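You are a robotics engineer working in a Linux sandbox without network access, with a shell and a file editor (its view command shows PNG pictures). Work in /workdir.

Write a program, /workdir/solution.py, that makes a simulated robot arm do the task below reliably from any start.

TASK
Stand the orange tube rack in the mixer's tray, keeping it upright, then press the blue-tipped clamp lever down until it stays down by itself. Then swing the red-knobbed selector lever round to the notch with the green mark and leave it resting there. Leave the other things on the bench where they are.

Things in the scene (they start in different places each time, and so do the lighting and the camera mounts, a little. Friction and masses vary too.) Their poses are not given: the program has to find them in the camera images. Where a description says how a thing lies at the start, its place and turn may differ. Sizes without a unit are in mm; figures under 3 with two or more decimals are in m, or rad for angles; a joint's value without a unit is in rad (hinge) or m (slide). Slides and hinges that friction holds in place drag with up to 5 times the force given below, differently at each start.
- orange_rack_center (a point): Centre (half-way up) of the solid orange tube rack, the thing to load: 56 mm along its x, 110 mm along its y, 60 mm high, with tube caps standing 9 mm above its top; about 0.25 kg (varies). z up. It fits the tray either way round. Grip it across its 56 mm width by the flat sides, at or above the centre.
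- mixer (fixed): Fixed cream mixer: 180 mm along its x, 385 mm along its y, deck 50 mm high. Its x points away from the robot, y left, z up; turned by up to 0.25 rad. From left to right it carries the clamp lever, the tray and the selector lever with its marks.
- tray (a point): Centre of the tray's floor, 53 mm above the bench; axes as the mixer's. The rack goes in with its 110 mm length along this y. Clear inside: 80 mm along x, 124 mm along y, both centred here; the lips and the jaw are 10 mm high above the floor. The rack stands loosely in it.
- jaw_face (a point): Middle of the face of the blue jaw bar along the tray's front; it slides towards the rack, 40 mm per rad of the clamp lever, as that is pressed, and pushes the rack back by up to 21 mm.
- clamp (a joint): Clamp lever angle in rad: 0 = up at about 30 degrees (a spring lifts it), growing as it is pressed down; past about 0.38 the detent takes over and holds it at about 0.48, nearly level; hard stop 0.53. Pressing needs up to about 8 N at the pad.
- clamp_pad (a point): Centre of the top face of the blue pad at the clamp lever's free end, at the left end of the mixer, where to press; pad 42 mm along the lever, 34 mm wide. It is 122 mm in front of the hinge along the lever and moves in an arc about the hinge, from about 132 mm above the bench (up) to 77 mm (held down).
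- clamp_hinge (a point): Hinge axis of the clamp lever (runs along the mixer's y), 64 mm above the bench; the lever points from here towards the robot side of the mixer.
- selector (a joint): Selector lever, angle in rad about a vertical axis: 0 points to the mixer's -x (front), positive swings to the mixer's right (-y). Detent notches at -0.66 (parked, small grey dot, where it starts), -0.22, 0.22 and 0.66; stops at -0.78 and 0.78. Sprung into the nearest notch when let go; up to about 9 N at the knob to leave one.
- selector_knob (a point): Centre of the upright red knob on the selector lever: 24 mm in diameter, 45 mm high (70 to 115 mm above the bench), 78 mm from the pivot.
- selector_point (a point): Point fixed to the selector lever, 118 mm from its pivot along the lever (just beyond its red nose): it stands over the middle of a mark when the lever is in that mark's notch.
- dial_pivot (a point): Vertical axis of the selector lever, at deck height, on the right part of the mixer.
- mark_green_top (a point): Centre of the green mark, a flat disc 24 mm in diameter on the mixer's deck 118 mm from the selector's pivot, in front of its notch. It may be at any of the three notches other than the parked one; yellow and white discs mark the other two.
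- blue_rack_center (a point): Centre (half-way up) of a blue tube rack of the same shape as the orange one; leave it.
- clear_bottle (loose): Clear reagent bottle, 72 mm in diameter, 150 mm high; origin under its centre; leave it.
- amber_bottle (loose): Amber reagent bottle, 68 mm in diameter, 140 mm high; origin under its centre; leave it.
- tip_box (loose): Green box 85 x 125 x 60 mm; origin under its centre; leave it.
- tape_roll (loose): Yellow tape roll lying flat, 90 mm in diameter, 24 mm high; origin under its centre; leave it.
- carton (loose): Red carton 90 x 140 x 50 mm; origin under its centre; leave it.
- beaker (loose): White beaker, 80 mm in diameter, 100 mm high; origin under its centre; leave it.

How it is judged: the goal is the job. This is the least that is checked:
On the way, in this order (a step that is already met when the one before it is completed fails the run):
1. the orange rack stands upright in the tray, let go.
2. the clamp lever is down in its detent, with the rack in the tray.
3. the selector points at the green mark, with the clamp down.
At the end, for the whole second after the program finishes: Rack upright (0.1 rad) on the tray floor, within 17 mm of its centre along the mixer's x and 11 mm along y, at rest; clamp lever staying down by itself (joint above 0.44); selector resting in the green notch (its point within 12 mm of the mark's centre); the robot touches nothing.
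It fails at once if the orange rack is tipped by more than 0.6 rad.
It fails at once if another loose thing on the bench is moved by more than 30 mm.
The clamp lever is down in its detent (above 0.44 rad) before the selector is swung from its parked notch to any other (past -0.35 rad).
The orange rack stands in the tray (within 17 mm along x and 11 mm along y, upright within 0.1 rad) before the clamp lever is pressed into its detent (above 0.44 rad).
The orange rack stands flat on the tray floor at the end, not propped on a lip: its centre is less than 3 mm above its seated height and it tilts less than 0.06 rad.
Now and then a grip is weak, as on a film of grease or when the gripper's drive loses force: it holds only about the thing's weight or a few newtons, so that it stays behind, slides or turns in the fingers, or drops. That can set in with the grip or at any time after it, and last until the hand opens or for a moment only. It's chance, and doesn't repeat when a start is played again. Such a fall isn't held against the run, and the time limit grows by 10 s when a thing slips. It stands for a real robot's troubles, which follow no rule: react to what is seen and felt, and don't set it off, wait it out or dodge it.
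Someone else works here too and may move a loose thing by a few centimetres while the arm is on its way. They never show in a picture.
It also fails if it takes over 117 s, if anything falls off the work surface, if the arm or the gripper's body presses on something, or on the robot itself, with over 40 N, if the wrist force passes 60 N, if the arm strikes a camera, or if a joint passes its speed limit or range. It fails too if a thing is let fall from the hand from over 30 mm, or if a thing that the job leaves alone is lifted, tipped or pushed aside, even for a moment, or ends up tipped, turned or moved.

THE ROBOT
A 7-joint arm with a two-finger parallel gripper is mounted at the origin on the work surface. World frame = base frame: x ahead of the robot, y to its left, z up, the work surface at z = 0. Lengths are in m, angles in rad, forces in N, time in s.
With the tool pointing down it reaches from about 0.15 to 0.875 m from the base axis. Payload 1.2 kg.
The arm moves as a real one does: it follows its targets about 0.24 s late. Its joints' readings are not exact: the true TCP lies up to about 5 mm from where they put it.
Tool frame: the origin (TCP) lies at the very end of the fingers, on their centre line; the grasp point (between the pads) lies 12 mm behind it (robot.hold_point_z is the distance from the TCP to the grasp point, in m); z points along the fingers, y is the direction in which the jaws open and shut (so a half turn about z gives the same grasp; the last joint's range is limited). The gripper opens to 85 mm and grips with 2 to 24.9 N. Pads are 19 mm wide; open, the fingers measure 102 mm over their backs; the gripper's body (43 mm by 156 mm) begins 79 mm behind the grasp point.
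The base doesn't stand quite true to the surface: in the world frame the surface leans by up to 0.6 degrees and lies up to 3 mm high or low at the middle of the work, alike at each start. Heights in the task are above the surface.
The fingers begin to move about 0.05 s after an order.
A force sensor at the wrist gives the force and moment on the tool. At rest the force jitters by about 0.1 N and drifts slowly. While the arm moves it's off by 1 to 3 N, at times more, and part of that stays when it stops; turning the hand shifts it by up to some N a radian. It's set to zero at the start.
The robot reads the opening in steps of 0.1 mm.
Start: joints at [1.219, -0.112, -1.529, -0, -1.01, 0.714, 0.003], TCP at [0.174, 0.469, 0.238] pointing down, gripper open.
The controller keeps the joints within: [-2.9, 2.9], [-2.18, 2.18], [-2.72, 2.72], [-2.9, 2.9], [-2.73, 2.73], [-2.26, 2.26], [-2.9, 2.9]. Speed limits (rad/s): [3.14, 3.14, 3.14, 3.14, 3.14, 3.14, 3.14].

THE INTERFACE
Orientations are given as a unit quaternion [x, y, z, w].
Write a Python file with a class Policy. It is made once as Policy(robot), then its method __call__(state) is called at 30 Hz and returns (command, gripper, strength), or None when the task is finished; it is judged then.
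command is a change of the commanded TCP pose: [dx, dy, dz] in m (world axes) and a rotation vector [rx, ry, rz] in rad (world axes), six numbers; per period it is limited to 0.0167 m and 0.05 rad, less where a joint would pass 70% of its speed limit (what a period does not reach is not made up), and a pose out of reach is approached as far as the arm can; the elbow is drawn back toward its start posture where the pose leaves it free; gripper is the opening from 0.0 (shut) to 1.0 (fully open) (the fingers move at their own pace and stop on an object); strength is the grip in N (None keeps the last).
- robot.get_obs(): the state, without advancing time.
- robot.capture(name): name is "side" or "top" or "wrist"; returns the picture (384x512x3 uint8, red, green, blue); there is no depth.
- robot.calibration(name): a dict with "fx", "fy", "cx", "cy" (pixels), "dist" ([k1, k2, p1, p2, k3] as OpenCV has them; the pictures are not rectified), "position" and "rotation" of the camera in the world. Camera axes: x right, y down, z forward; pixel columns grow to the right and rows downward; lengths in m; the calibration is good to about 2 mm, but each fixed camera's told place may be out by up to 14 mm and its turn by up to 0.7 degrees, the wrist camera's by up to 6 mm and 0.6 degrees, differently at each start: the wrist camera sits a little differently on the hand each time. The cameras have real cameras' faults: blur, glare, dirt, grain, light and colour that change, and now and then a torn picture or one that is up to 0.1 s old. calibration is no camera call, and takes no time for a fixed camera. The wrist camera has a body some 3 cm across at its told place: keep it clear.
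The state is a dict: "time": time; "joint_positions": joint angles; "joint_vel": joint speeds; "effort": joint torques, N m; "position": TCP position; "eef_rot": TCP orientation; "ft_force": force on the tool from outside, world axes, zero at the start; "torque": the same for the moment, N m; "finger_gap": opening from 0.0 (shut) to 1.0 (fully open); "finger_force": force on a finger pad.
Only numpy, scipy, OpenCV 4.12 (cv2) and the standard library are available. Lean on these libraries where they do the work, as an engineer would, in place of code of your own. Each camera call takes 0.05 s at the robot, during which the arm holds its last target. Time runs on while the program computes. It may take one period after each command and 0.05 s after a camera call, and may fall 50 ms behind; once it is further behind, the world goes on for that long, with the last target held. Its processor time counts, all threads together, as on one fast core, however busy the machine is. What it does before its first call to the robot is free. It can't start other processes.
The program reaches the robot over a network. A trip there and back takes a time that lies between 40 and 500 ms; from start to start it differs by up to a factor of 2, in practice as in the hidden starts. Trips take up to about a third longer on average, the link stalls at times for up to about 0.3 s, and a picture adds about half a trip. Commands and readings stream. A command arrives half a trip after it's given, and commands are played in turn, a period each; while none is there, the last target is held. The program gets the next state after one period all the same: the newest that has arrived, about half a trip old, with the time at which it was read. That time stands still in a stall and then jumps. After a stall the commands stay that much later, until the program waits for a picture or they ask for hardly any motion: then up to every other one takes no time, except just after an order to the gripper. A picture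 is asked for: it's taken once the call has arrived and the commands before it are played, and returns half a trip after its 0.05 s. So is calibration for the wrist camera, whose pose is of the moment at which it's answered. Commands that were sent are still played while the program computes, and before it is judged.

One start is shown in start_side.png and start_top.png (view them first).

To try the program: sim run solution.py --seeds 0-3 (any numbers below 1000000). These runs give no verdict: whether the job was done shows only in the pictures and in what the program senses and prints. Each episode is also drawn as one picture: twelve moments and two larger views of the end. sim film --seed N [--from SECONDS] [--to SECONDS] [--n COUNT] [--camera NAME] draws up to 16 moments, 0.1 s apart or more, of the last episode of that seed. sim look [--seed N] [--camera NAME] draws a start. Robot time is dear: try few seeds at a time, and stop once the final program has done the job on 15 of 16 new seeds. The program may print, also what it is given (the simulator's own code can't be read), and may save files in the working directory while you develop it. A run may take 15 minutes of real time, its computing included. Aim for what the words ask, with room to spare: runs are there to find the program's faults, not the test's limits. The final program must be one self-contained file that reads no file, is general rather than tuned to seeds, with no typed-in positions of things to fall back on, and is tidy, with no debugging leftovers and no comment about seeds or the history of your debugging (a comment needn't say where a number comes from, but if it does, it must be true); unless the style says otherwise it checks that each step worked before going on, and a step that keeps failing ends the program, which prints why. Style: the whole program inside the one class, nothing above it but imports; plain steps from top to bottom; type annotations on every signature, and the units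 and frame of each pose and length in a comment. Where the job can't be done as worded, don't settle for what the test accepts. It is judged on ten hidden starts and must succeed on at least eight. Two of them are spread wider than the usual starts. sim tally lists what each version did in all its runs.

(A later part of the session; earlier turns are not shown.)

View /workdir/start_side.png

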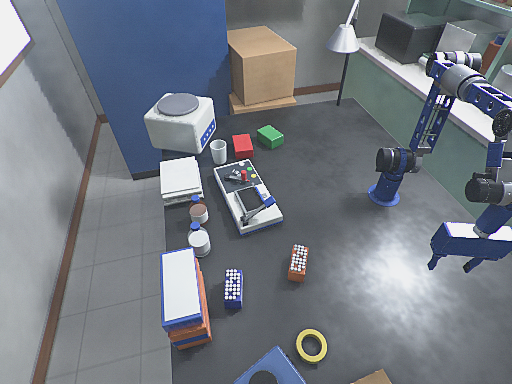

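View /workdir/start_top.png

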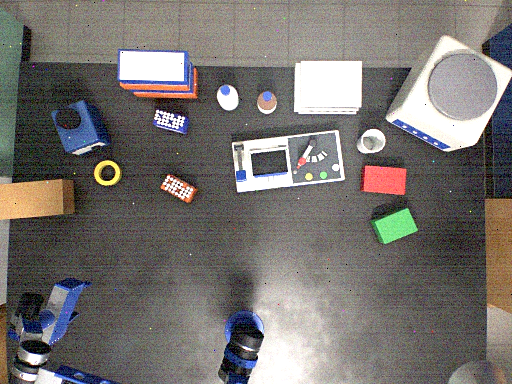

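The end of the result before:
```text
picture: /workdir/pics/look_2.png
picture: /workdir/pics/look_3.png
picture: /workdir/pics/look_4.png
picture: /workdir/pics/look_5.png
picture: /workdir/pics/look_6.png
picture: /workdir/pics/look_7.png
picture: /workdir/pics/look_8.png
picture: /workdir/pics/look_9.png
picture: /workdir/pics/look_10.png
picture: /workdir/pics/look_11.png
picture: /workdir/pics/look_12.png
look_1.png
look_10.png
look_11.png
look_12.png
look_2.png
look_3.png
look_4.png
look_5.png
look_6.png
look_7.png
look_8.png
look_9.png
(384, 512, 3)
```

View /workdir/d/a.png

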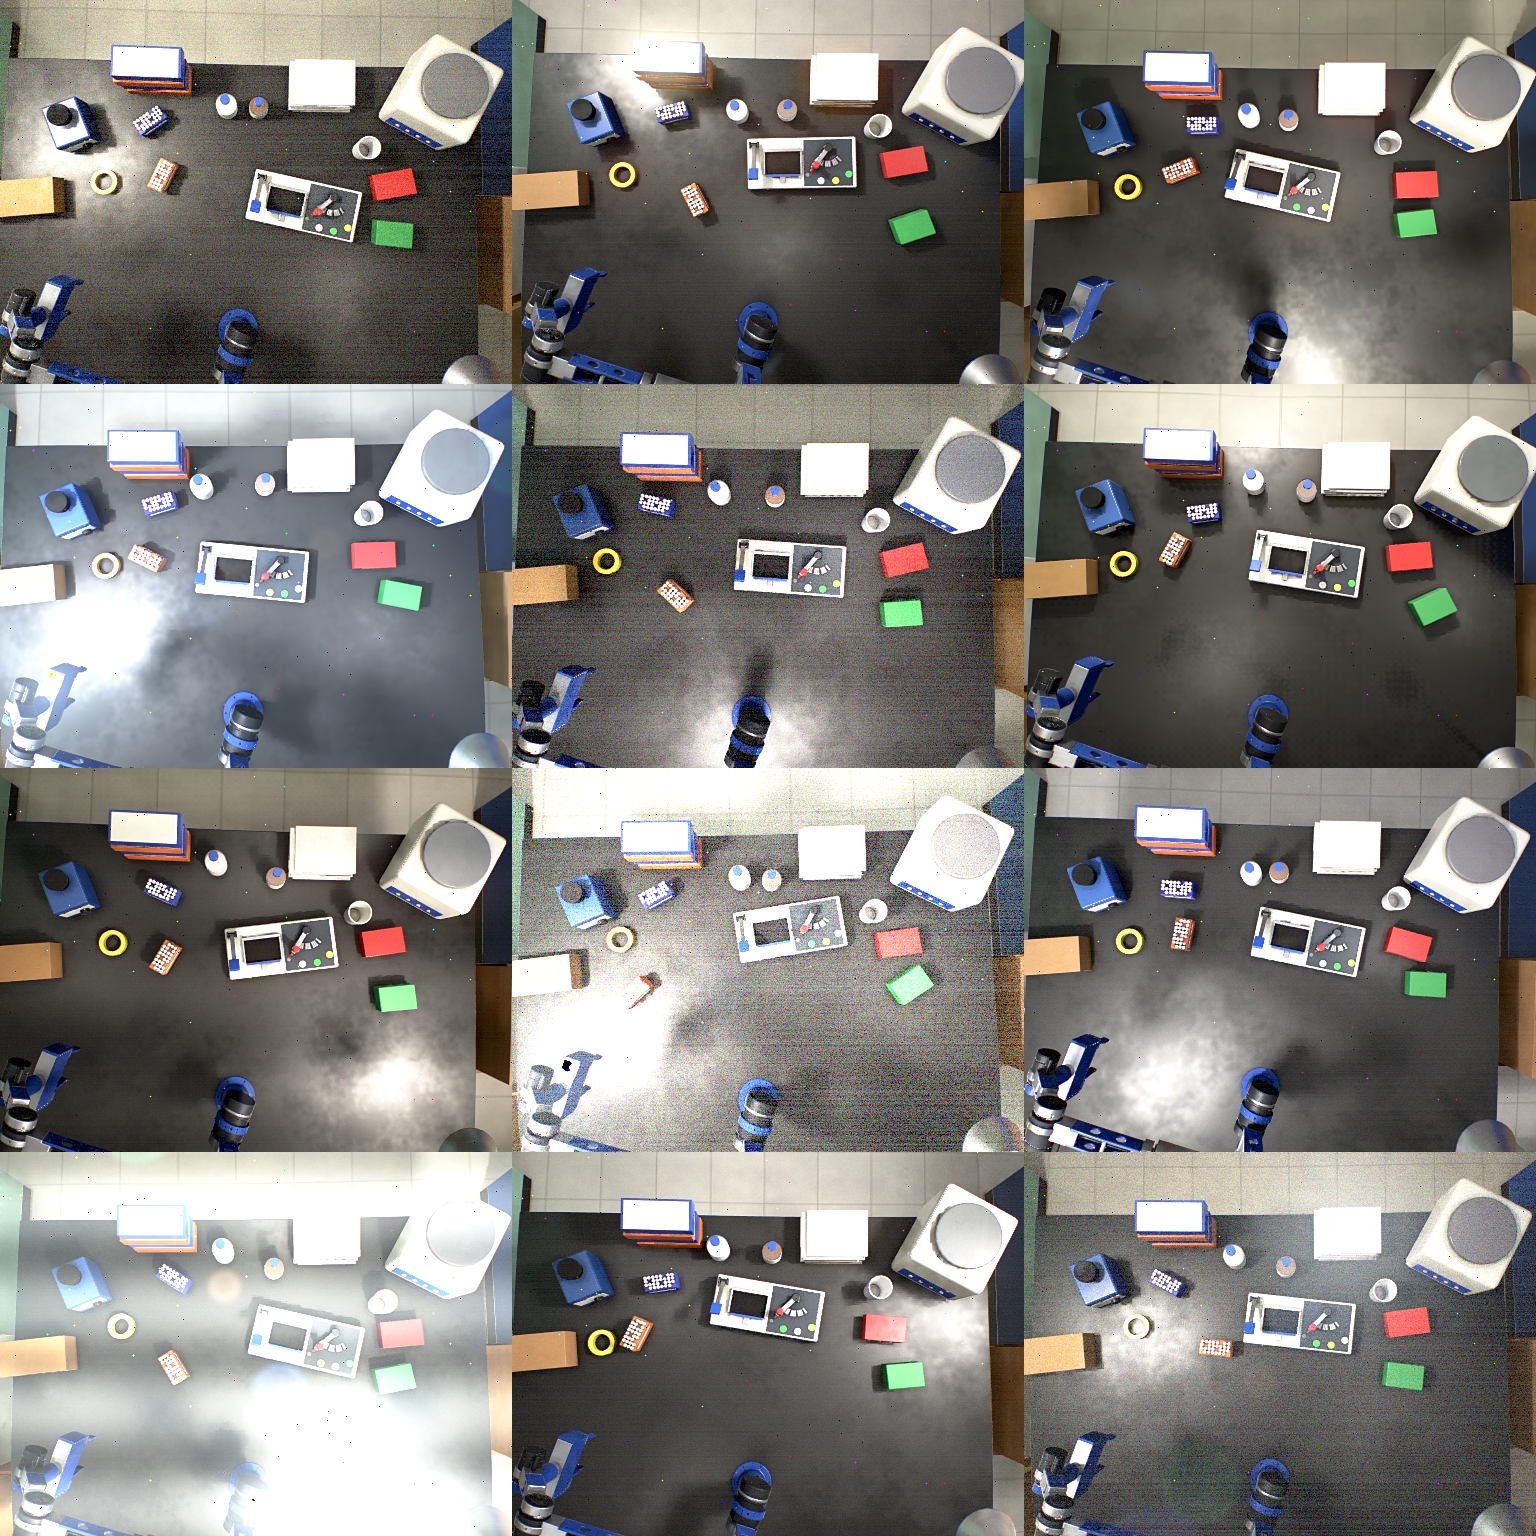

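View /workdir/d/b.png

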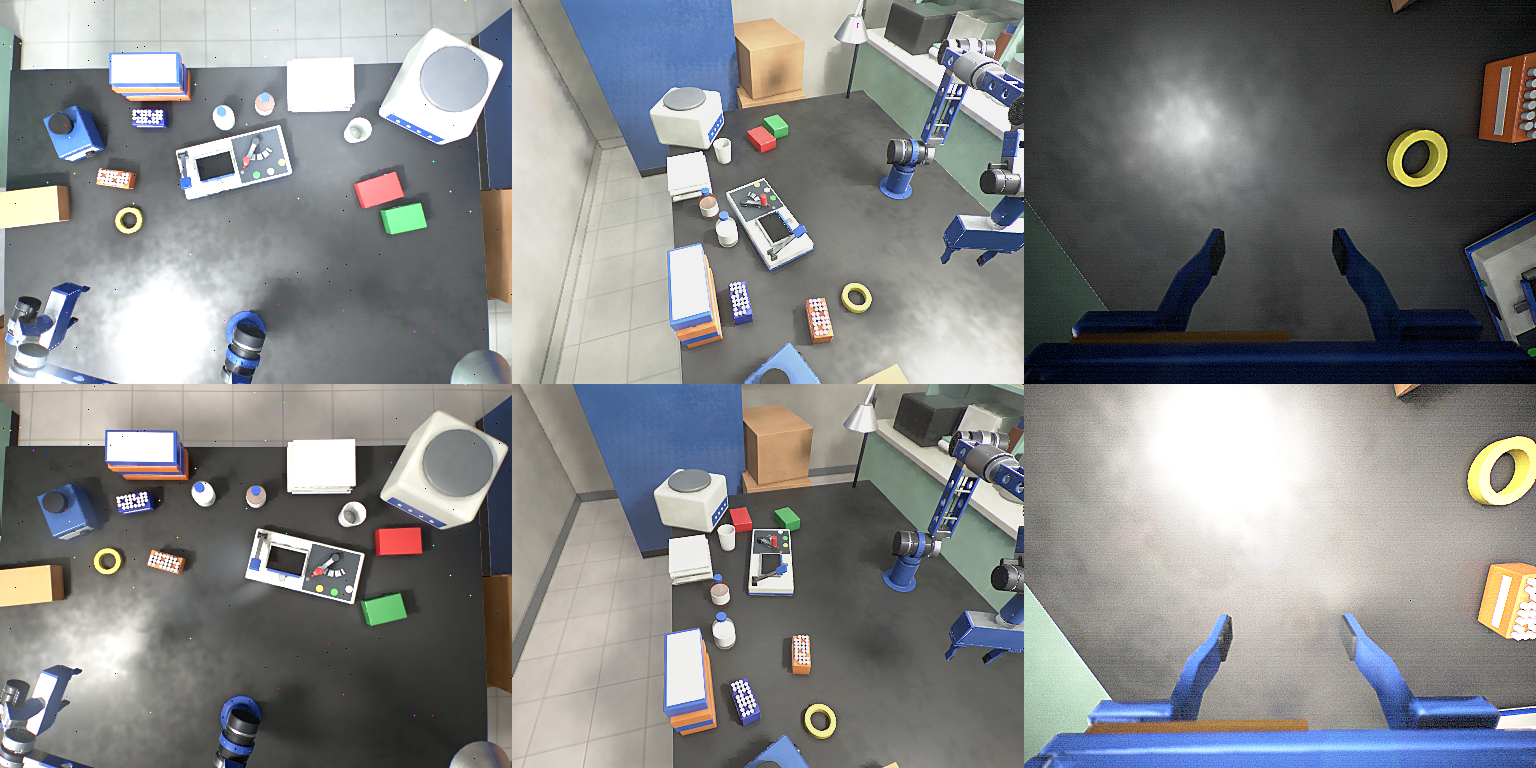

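```bash
cd /workdir; cat > probe2.py <<'E'
import numpy as np, cv2, pickle, time
from scipy.spatial.transform import Rotation as R
class Policy:
    def __init__(s, robot):
        s.r=robot; s.g=s.run(); s.log=[]; s.shots=[]; s.grip=1.0
    def __call__(s, st):
        s.st=st; s.log.append((st,getattr(s,'p',None)))
        c=next(s.g,None)
        if c is None:
            pickle.dump((s.log,s.shots),open('d/q_%d.pkl'%(time.time()*1000),'wb')); return None
        return c,s.grip,20
    def shot(s,n):
        im=s.r.capture(n); c=s.r.calibration(n); s.shots.append((n,im,c,s.r.get_obs()))
    def go(s,p,yaw,v=0.3):
        p=np.array(p); T=max(np.linalg.norm(p-s.p)/v,abs(yaw-s.yaw)/0.9,0.3)*1.5; n=int(T*30)
        p0,y0=s.p.copy(),s.yaw
        for i in range(1,n+1):
            u=i/n; u=u*u*(3-2*u); q=p0+(p-p0)*u; y=y0+(yaw-y0)*u
            d=np.r_[q-s.p,0,0,y-s.yaw]; s.p,s.yaw=q,y
            yield d
        for i in range(36): yield np.zeros(6)
        st=s.st; M=R.from_quat(st['eef_rot']).as_matrix()
        print(round(st['time'],2),'err',np.round((st['position']-p)*1e3,1),'yaw',round(np.arctan2(-M[1,0],-M[0,0])-yaw,4),M[:2,2].round(4),st['joint_positions'].round(2),st['ft_force'].round(2))
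    def run(s):
        s.p=s.st['position'].copy(); M=R.from_quat(s.st['eef_rot']).as_matrix(); s.yaw=np.arctan2(-M[1,0],-M[0,0])
        s.shot('top'); s.shot('side'); s.shot('wrist')
        for p,y in [((.42,.28,.2),1.57),((.46,.28,.14),1.57),((.48,-.1,.22),1.57),((.45,-.17,.18),0),((.48,-.2,.22),-1.57),((.46,-.1,.18),-1.57),((.46,-.1,.18),0)]:
            yield from s.go(p,y); s.shot('wrist')
        s.grip=0
        yield from s.go(p,y); s.shot('wrist'); s.shot('top'); s.shot('side')
E
sim run probe2.py --seeds 1; cat > show.py <<'E'
import pickle,glob,cv2,numpy as np,sys
from scipy.spatial.transform import Rotation as R
log,shots=pickle.load(open(sorted(glob.glob('d/q_*'))[-1],'rb'))
ims=[]
for n,im,c,st in shots:
    ims.append(im[:,:,::-1])
    if n=='wrist':
        T=R.from_quat(st['eef_rot']); print(T.inv().apply(c['position']-st['position']).round(5),(T.inv()*R.from_quat(c['rotation'])).as_rotvec().round(4))
ims=ims[3:12]
cv2.imwrite('d/a.png',np.vstack([np.hstack(ims[i:i+3]) for i in range(0,9,3)]))
E
python3 show.py
```

View /workdir/d/a.png

```text
seed 1: ran (31.51 s)
  peaks (forces smoothed over 0.04 s; joint_speed as a share of its limit): {'wrist_N': 1.94, 'joint_speed': 0.29}
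  printed:
    4.2 err [0.6 2.7 2.3] yaw 0.0018 [-0.0002  0.0003] [ 0.59 -0.09 -1.58  0.   -0.98  0.67 -0.98] [ 1.22  1.17 -0.14]
    6.49 err [1.2 2.1 2.5] yaw -0.0 [0.0002 0.0002] [ 0.55  0.02 -1.6   0.   -0.92  0.61 -1.02] [ 1.09  1.24 -0.31]
    10.34 err [2.1 2.1 2.3] yaw 0.0001 [-0.0001  0.    ] [-0.2  -0.13 -1.58 -0.   -1.01  0.69 -1.77] [ 1.38  1.12 -0.04]
    14.82 err [2.  0.9 2.4] yaw -0.0027 [0.0001 0.    ] [-0.35 -0.15 -1.67  0.   -1.    0.62 -0.35] [-5.62 -0.15 -0.05]
    19.31 err [1.9 0.8 2.3] yaw -0.0026 [-0.0001 -0.    ] [-0.39 -0.06 -1.51 -0.   -0.98  0.71  1.18] [-6.77  6.35 -0.02]
    21.69 err [1.9 0.6 2.4] yaw -0.0027 [0. 0.] [-0.21 -0.17 -1.69  0.   -1.01  0.62  1.36] [-6.94  6.82  0.25]
    26.18 err [1.9 0.8 2.3] yaw -0.0025 [-0.  0.] [-0.21 -0.17 -1.69  0.   -1.01  0.62 -0.21] [-5.38 -0.11 -0.02]
    28.56 err [1.9 0.8 2.3] yaw -0.0025 [-0.0001 -0.0001] [-0.21 -0.17 -1.69 -0.   -1.01  0.62 -0.21] [-5.36 -0.23 -0.08]
seed 1 drawn, picture: /workdir/pics/film_3_1.png
1 run
[-0.08421  0.00307 -0.15174] [-0.2454  0.2445 -1.556 ]
[-0.08421  0.00307 -0.15174] [-0.2454  0.2445 -1.556 ]
[-0.08421  0.00307 -0.15174] [-0.2454  0.2445 -1.556 ]
[-0.08422  0.00306 -0.15174] [-0.2454  0.2445 -1.556 ]
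[-0.0842   0.00306 -0.15174] [-0.2454  0.2445 -1.556 ]
[-0.0842   0.00307 -0.15174] [-0.2454  0.2445 -1.556 ]
[-0.0842   0.00307 -0.15174] [-0.2454  0.2445 -1.556 ]
[-0.0842   0.00306 -0.15174] [-0.2454  0.2445 -1.556 ]
[-0.0842   0.00307 -0.15174] [-0.2454  0.2445 -1.556 ]
```

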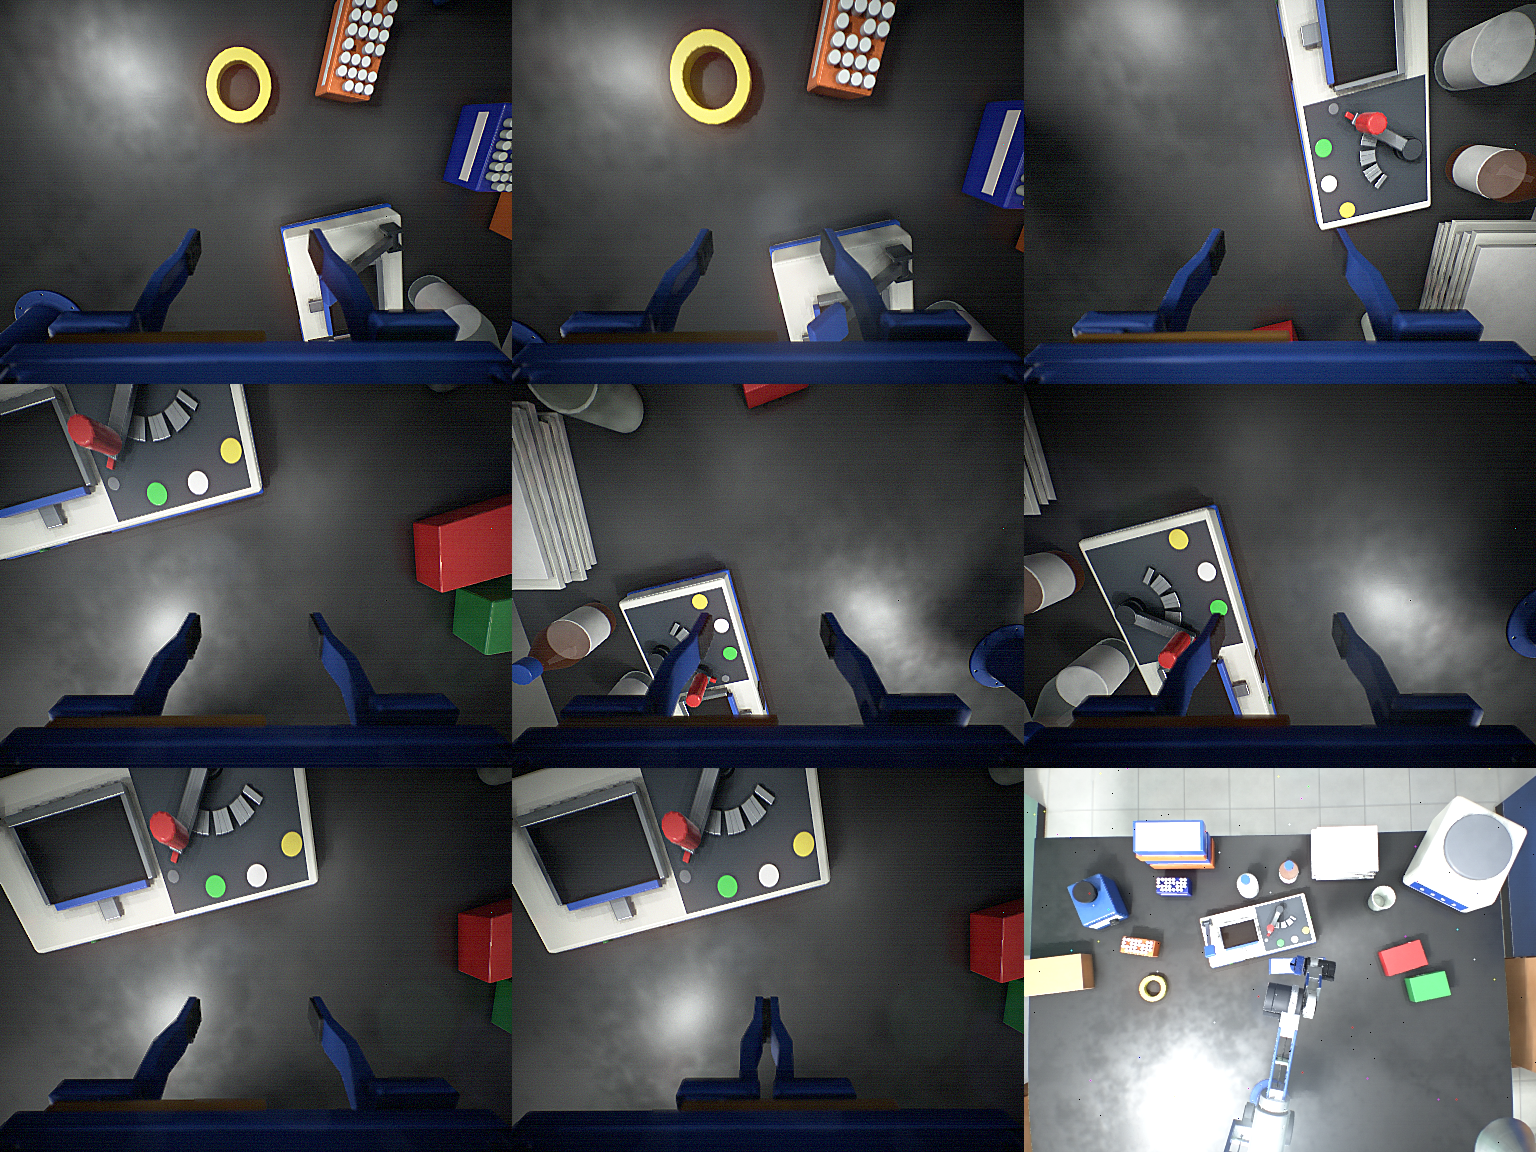

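```bash
cd /workdir; cat > u.py <<'E'
import pickle,glob,cv2,numpy as np,sys
from scipy.spatial.transform import Rotation as R
def proj(c,P):
    Q=(P-c['position'])@R.from_quat(c['rotation']).as_matrix()
    x=Q[...,:2]/Q[...,2:]; r=(x*x).sum(-1,keepdims=True); k=c['dist']
    x=x*(1+k[0]*r+k[1]*r*r+k[4]*r**3)
    return x*[c['fx'],c['fy']]+[c['cx'],c['cy']]
def back(c,uv,z):
    d=R.from_quat(c['rotation']).apply([(uv[0]-c['cx'])/c['fx'],(uv[1]-c['cy'])/c['fy'],1])
    return c['position']+d*(z-c['position'][2])/d[2]
def rect(c,im,pose,z,hx=.12,hy=.22,res=.0004):
    X,Y=np.meshgrid(np.arange(hx,-hx,-res),np.arange(hy,-hy,-res),indexing='ij')
    cs,sn=np.cos(pose[2]),np.sin(pose[2])
    P=np.dstack([pose[0]+cs*X-sn*Y,pose[1]+sn*X+cs*Y,X*0+z])
    uv=proj(c,P).astype(np.float32)
    return cv2.remap(im,uv[...,0],uv[...,1],cv2.INTER_CUBIC)
E
cat > t.py <<'E'
from u import *
log,shots=pickle.load(open(sorted(glob.glob('d/q_*'))[-1],'rb'))
n,im,c,st=shots[9]
a=back(c,(38,184),.05);b=back(c,(317,114),.05);print(a,b,np.linalg.norm(a-b))
yv=(a-b)/np.linalg.norm(a-b); th=np.arctan2(-yv[0],yv[1]); ctr=(a+b)/2+.09*np.array([np.cos(th),np.sin(th),0]);print(ctr,th)
o=[]
for i in (9,5,8):
    n,im,c,st=shots[i]
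    r=rect(c,im[:,:,::-1].copy(),(ctr[0],ctr[1],th),.05)
    for k in range(0,1100,50): cv2.line(r,(k,0),(k,10),(0,255,255)); cv2.line(r,(0,k),(10,k),(0,255,255))
    o.append(r)
cv2.imwrite('d/a.png',np.vstack(o))
E
python3 t.py
```

View /workdir/d/a.png

```text
[0.46413179 0.20214316 0.05      ] [ 0.54806919 -0.17338423  0.05      ] 0.3847938547466979
[0.59393314 0.03401171 0.05      ] 0.21990410939742666
```

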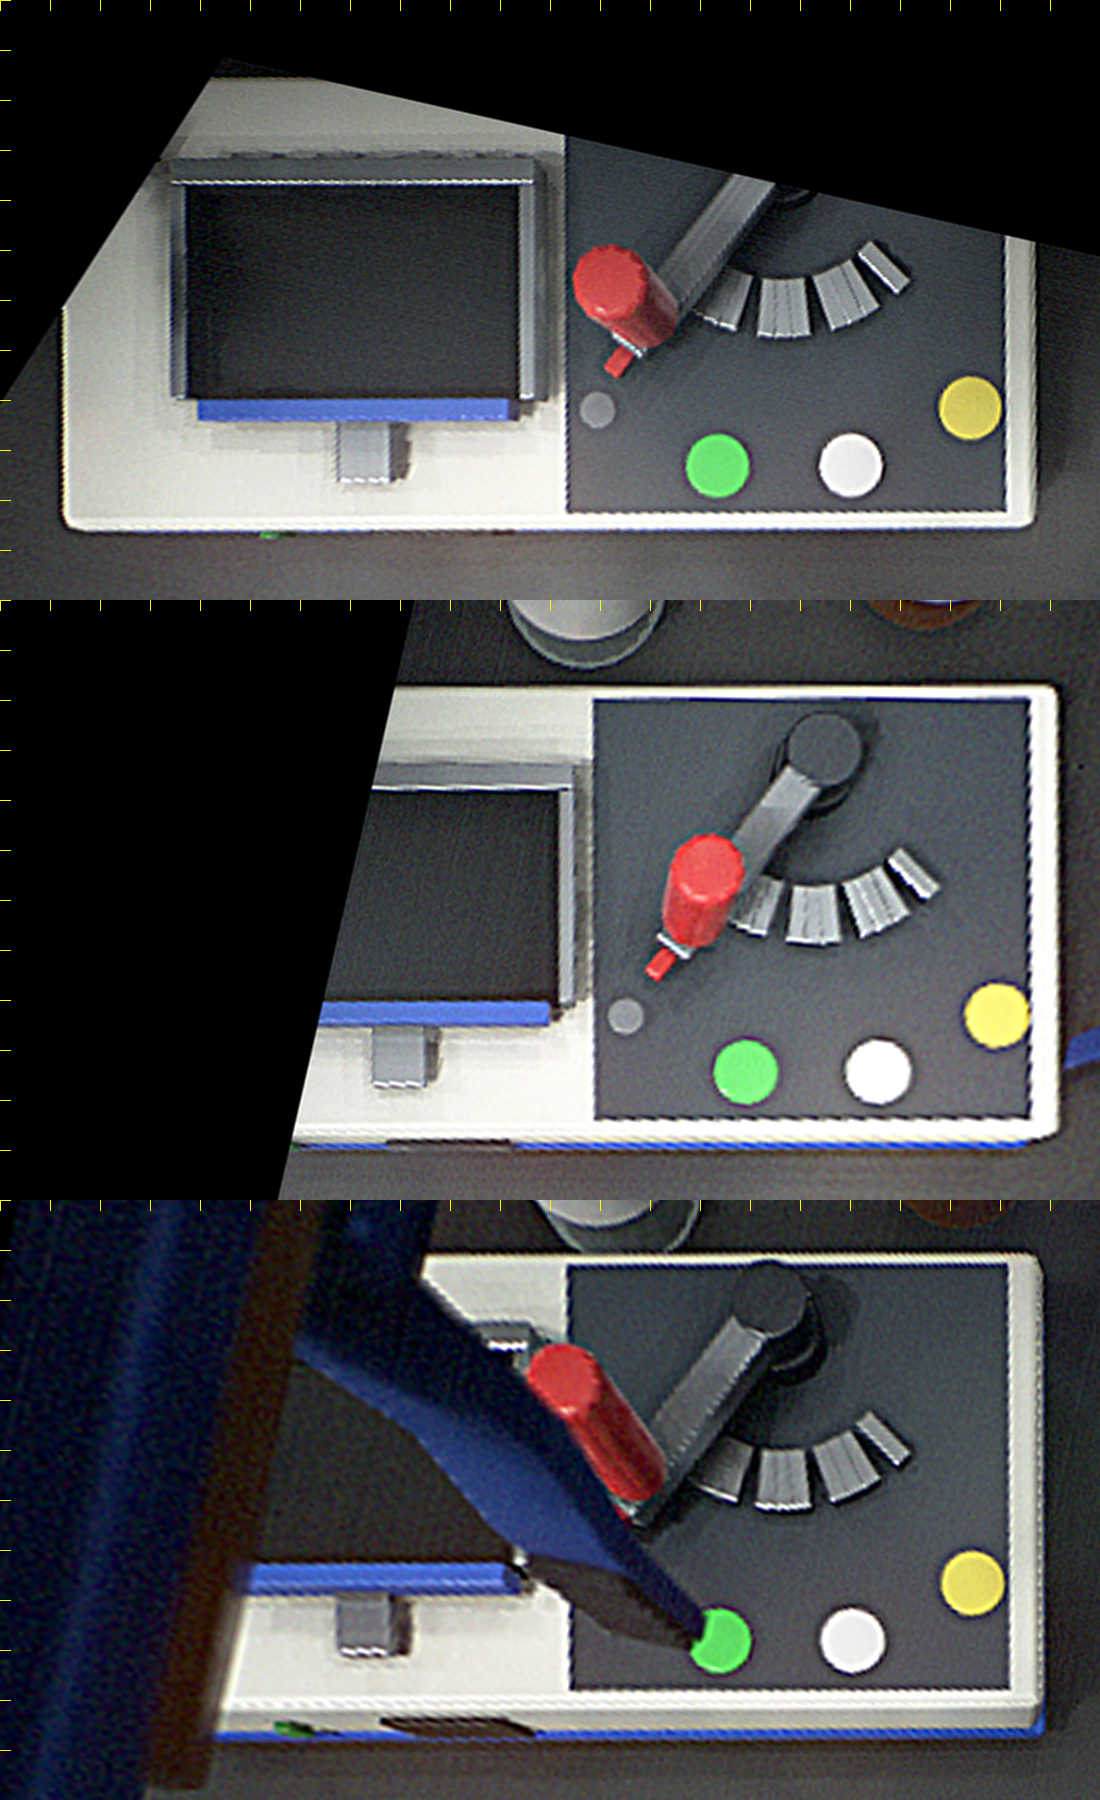

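```bash
cd /workdir; mkdir -p L; for s in $(seq 2 41); do for c in top side; do f=$(sim look --seed $s --camera $c | awk '{print $2}'); mv $f L/${c}_$s.png; done; done; ls L | wc -l
python3 -c "
import cv2,numpy as np
ims=[cv2.imread('L/top_%d.png'%i)[60:300,60:440] for i in range(14,42)]
cv2.imwrite('d/a.png',np.vstack([np.hstack(ims[i:i+4]) for i in range(0,28,4)]))
ims=[cv2.imread('L/side_%d.png'%i)[110:384,140:400] for i in range(2,32)]
cv2.imwrite('d/b.png',np.vstack([np.hstack(ims[i:i+6]) for i in range(0,30,6)]))"
```

View /workdir/d/a.png

View /workdir/d/b.png

```text
80
```

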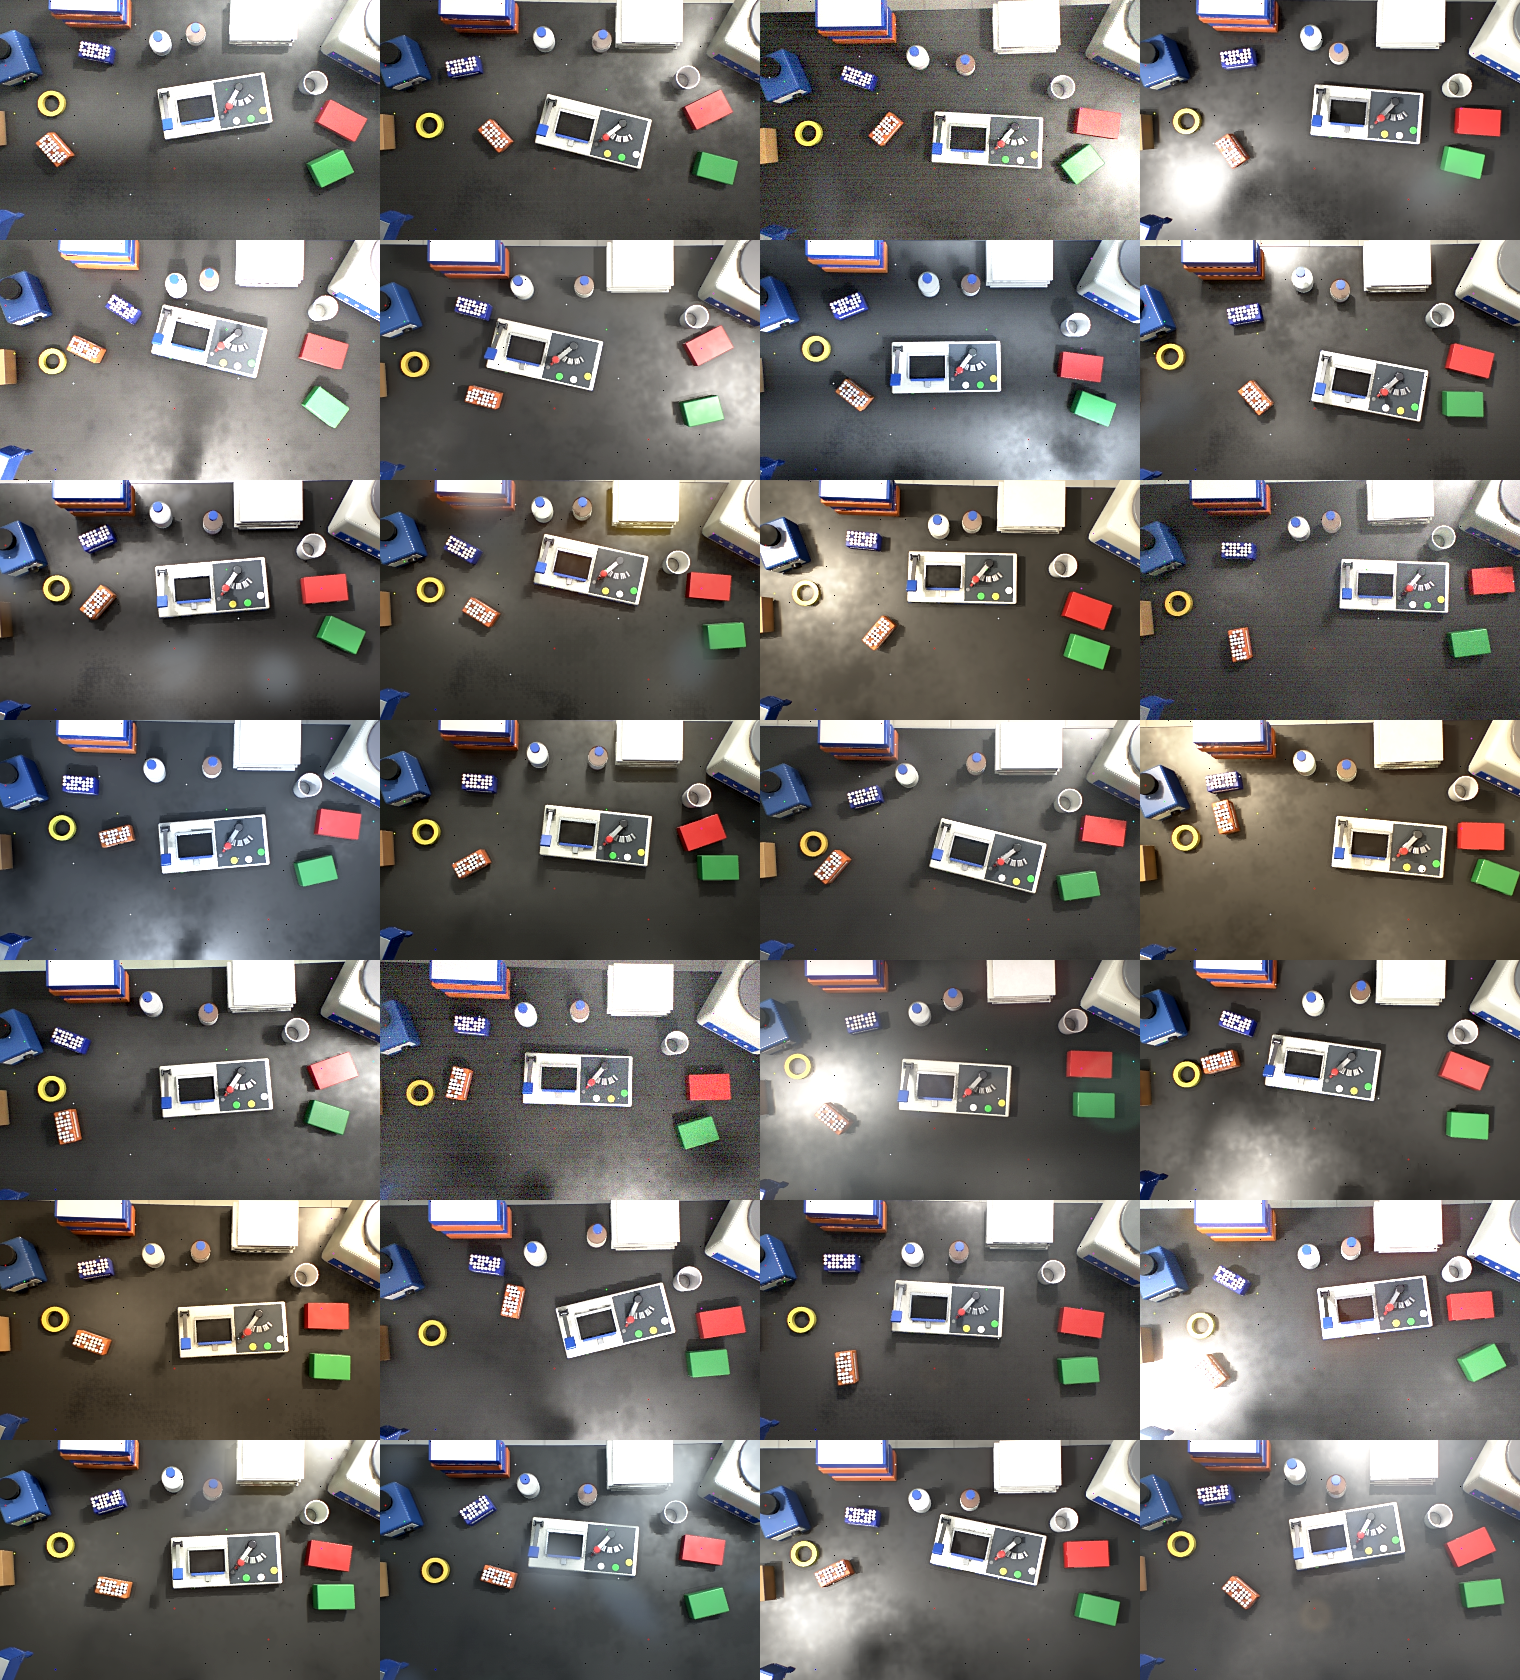

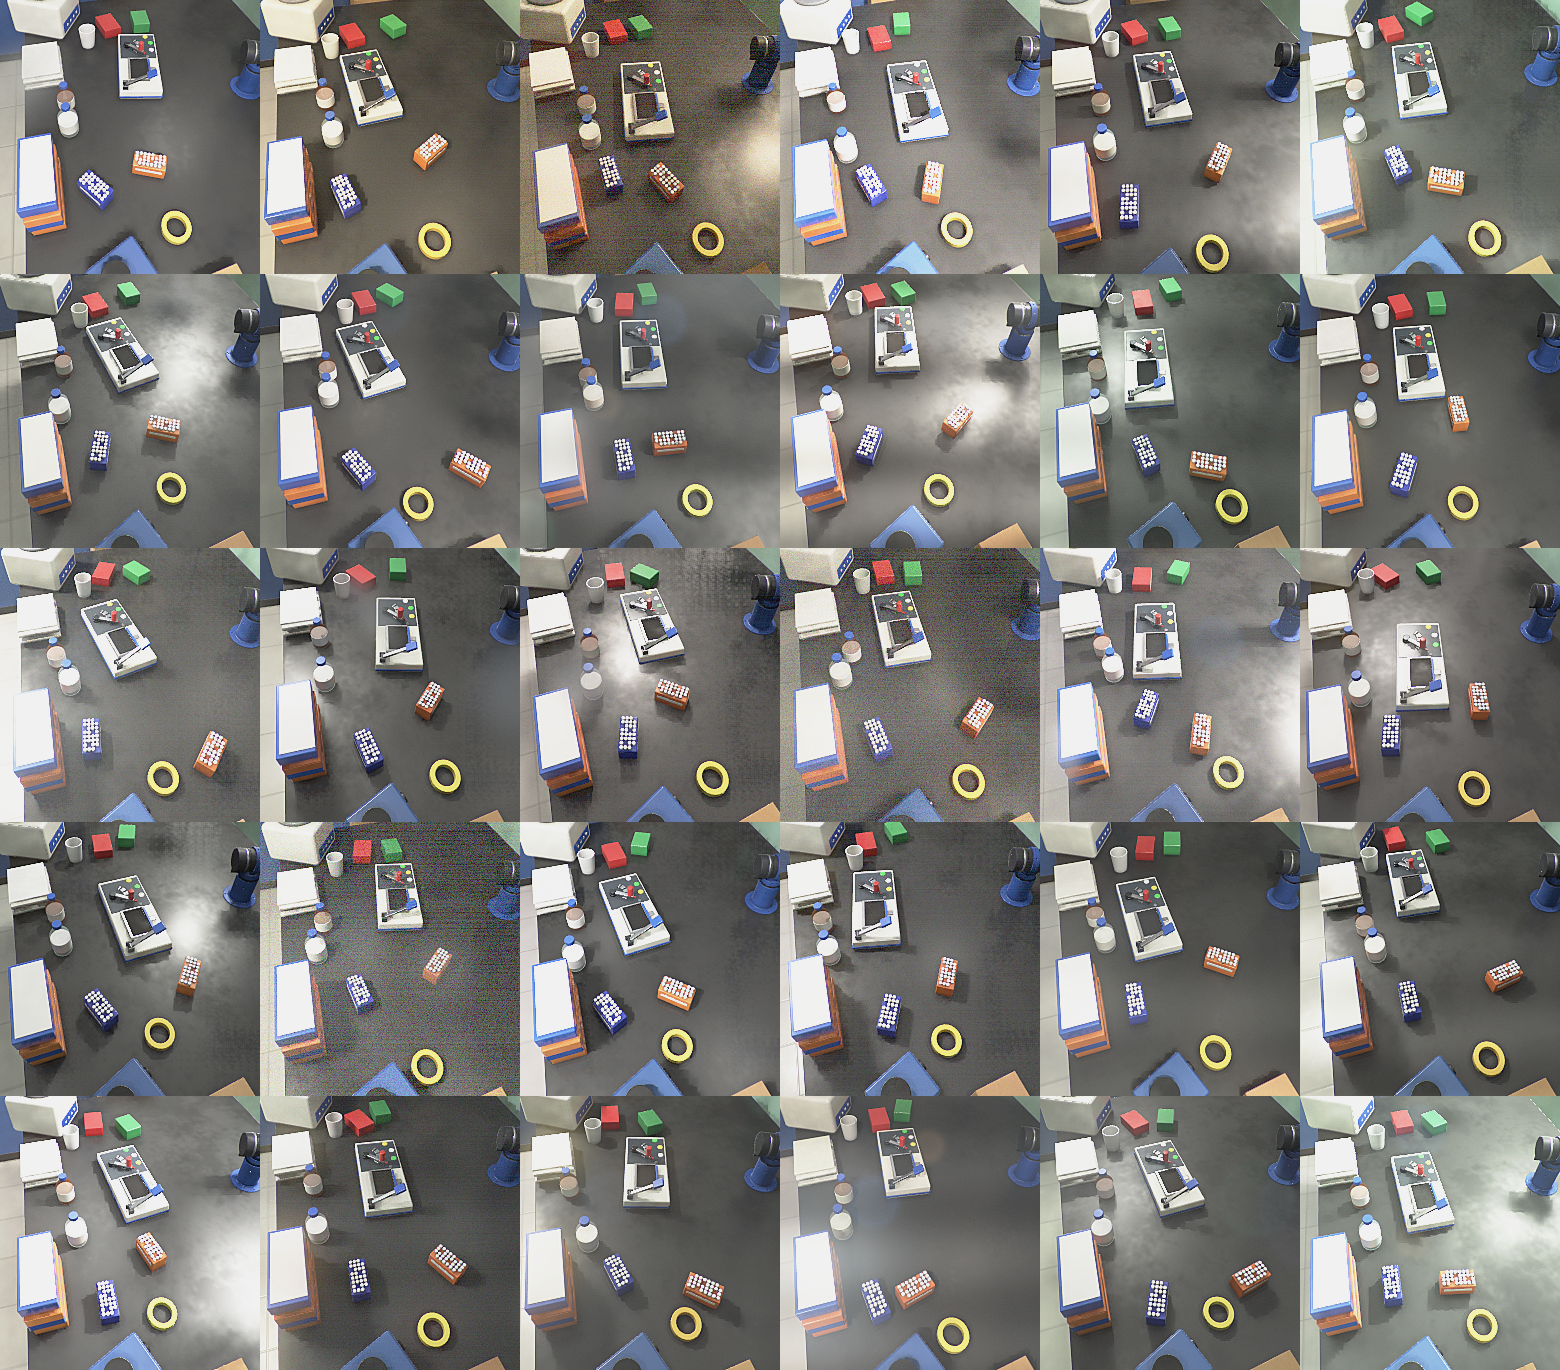

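```bash
cd /workdir; cat > c.py <<'E'
from u import *
import time
d=pickle.load(open(sorted(glob.glob('d/p_*'))[0],'rb'))
def plan(c,im,z,res):
    X,Y=np.meshgrid(np.arange(.12,.85,res),np.arange(-.6,.7,res),indexing='ij')
    uv=proj(c,np.dstack([X,Y,X*0+z])).astype(np.float32)
    return cv2.remap(im.astype(np.float32),uv[...,0],uv[...,1],cv2.INTER_LINEAR,borderMode=cv2.BORDER_REPLICATE),X,Y
def mixer(c,im):
    res=.004
    p,X,Y=plan(c,im,.05,res); g=p.mean(2); g=g-cv2.GaussianBlur(g,(0,0),8)
    x,y=np.meshgrid(np.arange(-30,31)*res,np.arange(-55,56)*res,indexing='ij')
    best=(-1,)
    for a in np.arange(-.4,.41,.04):
        u=np.cos(a)*x+np.sin(a)*y; v=-np.sin(a)*x+np.cos(a)*y
        box=lambda cx,cy,hx,hy:(abs(u-cx)<hx)&(abs(v-cy)<hy)
        t=(box(0,0,.09,.1925)&~box(0,-.093,.083,.086)&~box(0,.077,.045,.066)).astype(np.float32)
        t=cv2.GaussianBlur(t,(0,0),.8);t-=cv2.GaussianBlur(t,(0,0),8)
        _,s,_,(j,i)=cv2.minMaxLoc(cv2.matchTemplate(g,t,cv2.TM_CCOEFF_NORMED))
        if s>best[0]: best=(s,X[i+30,j+55],Y[i+30,j+55],a)
    return np.array(best)
def rack(c,im):
    res=.004
    p,X,Y=plan(c,im,.06,res); q=cv2.GaussianBlur(p,(0,0),1)
    o=np.clip(np.minimum(q[...,0]-q[...,1],3*(q[...,1]-q[...,2])),0,None)
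    o=cv2.GaussianBlur(o,(0,0),5)
    ring=np.zeros((51,51),np.uint8);cv2.circle(ring,(25,25),25,1)
    o=np.clip(o-cv2.dilate(o,ring),0,None)
    b=p[...,2]; t=cv2.GaussianBlur(abs(b-cv2.GaussianBlur(b,(0,0),1.5)),(0,0),5)
    return o*t,X,Y
out=[]
for s in range(2,42):
    ims={n:cv2.imread(f'L/{n}_{s}.png')[:,:,::-1] for n in('top','side')}
    t=time.time()
    m=[mixer(d[n][0],ims[n]) for n in ims]
    r=[rack(d[n][0],ims[n]) for n in ims]; X,Y=r[0][1:]
    txt=''
    for S in (r[0][0],r[1][0],r[0][0]+r[1][0]):
        S=S.copy();_,a,_,(j,i)=cv2.minMaxLoc(S);cv2.circle(S,(j,i),25,0,-1);txt+=' | %.2f %.2f %4.0f/%3.0f'%(X[i,j],Y[i,j],a,S.max())
    print(s,m[0].round(2),m[1].round(2),txt,round(time.time()-t,2))
E
python3 c.py
```

```text
2 [ 0.73  0.42 -0.19 -0.24] [ 0.57  0.42 -0.19 -0.28]  | 0.53 0.30  766/257 | 0.55 0.31 1376/172 | 0.55 0.30 1915/351 0.07
3 [ 0.78  0.58 -0.15 -0.  ] [ 0.66  0.58 -0.1  -0.  ]  | 0.46 0.23  945/199 | 0.47 0.28  844/239 | 0.46 0.23  945/239 0.07
4 [ 0.75  0.5  -0.04 -0.24] [ 0.63  0.54 -0.01 -0.2 ]  | 0.55 0.32 1130/336 | 0.58 0.36  571/196 | 0.55 0.32 1130/402 0.06
5 [ 0.73  0.49 -0.02 -0.12] [ 0.59  0.5   0.   -0.12]  | 0.48 0.66  110/ 98 | 0.58 0.39  518/ 90 | 0.58 0.39  518/136 0.06
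6 [ 0.74  0.5  -0.1  -0.08] [ 0.6   0.54 -0.08 -0.08]  | 0.42 0.29  856/386 | 0.47 0.34  505/139 | 0.42 0.29  856/403 0.06
7 [ 0.77  0.52 -0.12 -0.2 ] [ 0.58  0.54 -0.14 -0.12]  | 0.57 0.34  958/138 | 0.58 0.36 1063/207 | 0.58 0.35 1786/207 0.06
8 [ 0.74  0.52 -0.12  0.08] [ 0.52  0.52 -0.13  0.16]  | 0.48 0.29 1125/213 | 0.49 0.28  672/139 | 0.49 0.29 1754/301 0.05
9 [ 0.66  0.58 -0.1   0.16] [ 0.57  0.58 -0.12  0.08]  | 0.41 0.39  311/291 | 0.42 0.44 1004/194 | 0.42 0.44 1004/345 0.06
10 [ 0.7   0.54 -0.12 -0.24] [ 0.62  0.52 -0.12 -0.24]  | 0.57 0.31  748/334 | 0.56 0.32  747/122 | 0.56 0.31 1410/375 0.06
11 [ 0.66  0.48 -0.2  -0.24] [ 0.63  0.52 -0.22 -0.2 ]  | 0.41 0.26  343/106 | 0.44 0.28  404/161 | 0.43 0.27  546/190 0.06
12 [ 0.78  0.6  -0.03 -0.2 ] [ 0.5   0.6  -0.08 -0.2 ]  | 0.50 0.42 1132/230 | 0.52 0.40  715/ 98 | 0.52 0.41 1657/240 0.06
13 [ 0.74  0.55 -0.1  -0.12] [ 0.61  0.55 -0.09 -0.16]  | 0.47 0.19  602/267 | 0.49 0.24  668/151 | 0.48 0.23  703/413 0.07
14 [ 0.76  0.57 -0.1   0.16] [ 0.58  0.56 -0.08  0.16]  | 0.43 0.45 1128/192 | 0.44 0.49  611/120 | 0.43 0.46 1306/192 0.06
15 [ 0.75  0.48 -0.09 -0.28] [ 0.62  0.46 -0.08 -0.28]  | 0.47 0.25 1189/112 | 0.48 0.29  547/115 | 0.47 0.25 1189/203 0.06
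16 [ 0.77  0.44 -0.14 -0.08] [ 0.5   0.48 -0.14 -0.04]  | 0.49 0.21 1125/225 | 0.52 0.25  590/157 | 0.49 0.21 1125/296 0.06
17 [ 0.77  0.54 -0.14 -0.12] [ 0.62  0.53 -0.14 -0.08]  | 0.43 0.32  417/199 | 0.42 0.37  574/170 | 0.42 0.37  574/331 0.06
18 [ 0.72  0.58 -0.08 -0.24] [ 0.67  0.56 -0.07 -0.24]  | 0.56 0.33  306/203 | 0.55 0.40  480/223 | 0.55 0.40  480/223 0.06
19 [ 0.79  0.54  0.08 -0.24] [ 0.53  0.58  0.06 -0.24]  | 0.40 0.29  834/131 | 0.45 0.29  577/155 | 0.40 0.29  834/155 0.07
20 [ 0.79  0.49  0.01 -0.  ] [ 0.56  0.5  -0.04  0.04]  | 0.40 0.32  503/ 99 | 0.42 0.32  420/128 | 0.41 0.32  862/128 0.07
21 [ 0.76  0.42 -0.14 -0.2 ] [ 0.62  0.45 -0.14 -0.24]  | 0.40 0.25  887/296 | 0.45 0.27  447/289 | 0.40 0.25  887/537 0.06
22 [ 0.76  0.56 -0.08  0.08] [ 0.6   0.58 -0.08  0.08]  | 0.51 0.32  755/142 | 0.54 0.34 1211/195 | 0.53 0.33 1502/222 0.07
23 [ 0.76  0.62 -0.08 -0.24] [ 0.64  0.64 -0.13 -0.2 ]  | 0.48 0.30  965/125 | 0.49 0.30  541/133 | 0.49 0.30 1496/182 0.07
24 [ 0.75  0.6  -0.05 -0.04] [ 0.66  0.6  -0.06 -0.  ]  | 0.41 0.23  701/170 | 0.41 0.24 1221/142 | 0.41 0.24 1875/237 0.06
25 [ 0.73  0.56 -0.23 -0.04] [ 0.64  0.53 -0.26 -0.08]  | 0.37 0.30 1134/132 | 0.38 0.32  588/111 | 0.38 0.30 1473/179 0.07
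26 [ 0.71  0.5  -0.09  0.08] [ 0.59  0.5  -0.08  0.08]  | 0.54 0.24  428/154 | 0.54 0.28  802/192 | 0.54 0.28  802/216 0.07
27 [ 0.77  0.53 -0.1  -0.12] [ 0.58  0.52 -0.13 -0.12]  | 0.45 0.33  776/128 | 0.44 0.35  970/158 | 0.45 0.34 1582/198 0.07
28 [ 0.76  0.46 -0.14 -0.28] [ 0.66  0.49 -0.15 -0.28]  | 0.46 0.38  658/119 | 0.50 0.42  448/108 | 0.46 0.38  658/143 0.07
29 [ 0.75  0.49 -0.21 -0.12] [ 0.59  0.5  -0.22 -0.12]  | 0.60 0.34  679/234 | 0.62 0.38  691/116 | 0.62 0.37  961/302 0.07
30 [ 0.78  0.49 -0.1   0.04] [ 0.57  0.5  -0.12  0.04]  | 0.37 0.41 1371/166 | 0.40 0.42  443/ 70 | 0.38 0.41 1524/200 0.07
31 [ 0.74  0.52 -0.03 -0.04] [ 0.58  0.55 -0.05 -0.04]  | 0.52 0.36  907/244 | 0.56 0.38  668/184 | 0.53 0.37 1034/322 0.07
32 [ 0.75  0.49 -0.02 -0.08] [ 0.62  0.5  -0.03 -0.08]  | 0.39 0.39  251/116 | 0.44 0.42  603/231 | 0.42 0.41  623/247 0.07
33 [ 0.76  0.56  0.02 -0.16] [ 0.62  0.56 -0.01 -0.16]  | 0.58 0.38  709/286 | 0.58 0.40  333/ 82 | 0.58 0.38  953/311 0.07
34 [ 0.74  0.48 -0.16  0.04] [ 0.6   0.52 -0.17  0.12]  | 0.45 0.32  765/204 | 0.46 0.33  366/105 | 0.46 0.33 1064/212 0.07
35 [ 0.7   0.51 -0.17  0.24] [ 0.59  0.52 -0.14  0.2 ]  | 0.58 0.18  934/315 | 0.61 0.22  758/179 | 0.60 0.20  959/467 0.07
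36 [ 0.79  0.56  0.   -0.08] [ 0.64  0.58 -0.03 -0.04]  | 0.37 0.34 1059/173 | 0.40 0.33  680/147 | 0.38 0.34 1305/230 0.08
37 [ 0.73  0.56 -0.16  0.08] [ 0.58  0.6  -0.14  0.08]  | 0.35 0.37  225/137 | 0.43 0.44  523/212 | 0.43 0.44  523/225 0.07
38 [ 0.78  0.51 -0.13  0.04] [ 0.63  0.52 -0.16  0.08]  | 0.43 0.26  781/109 | 0.43 0.26  683/138 | 0.43 0.26 1465/138 0.07
39 [ 0.72  0.56 -0.06 -0.12] [ 0.63  0.58 -0.09 -0.08]  | 0.47 0.24  646/131 | 0.49 0.24  420/ 82 | 0.48 0.24  920/200 0.07
40 [ 0.75  0.55 -0.14 -0.24] [ 0.63  0.57 -0.13 -0.24]  | 0.48 0.37  441/240 | 0.52 0.43  837/174 | 0.52 0.43  837/367 0.07
41 [ 0.78  0.6  -0.07  0.16] [ 0.62  0.58 -0.07  0.08]  | 0.42 0.30  836/169 | 0.44 0.33  549/189 | 0.43 0.32 1047/262 0.07
```

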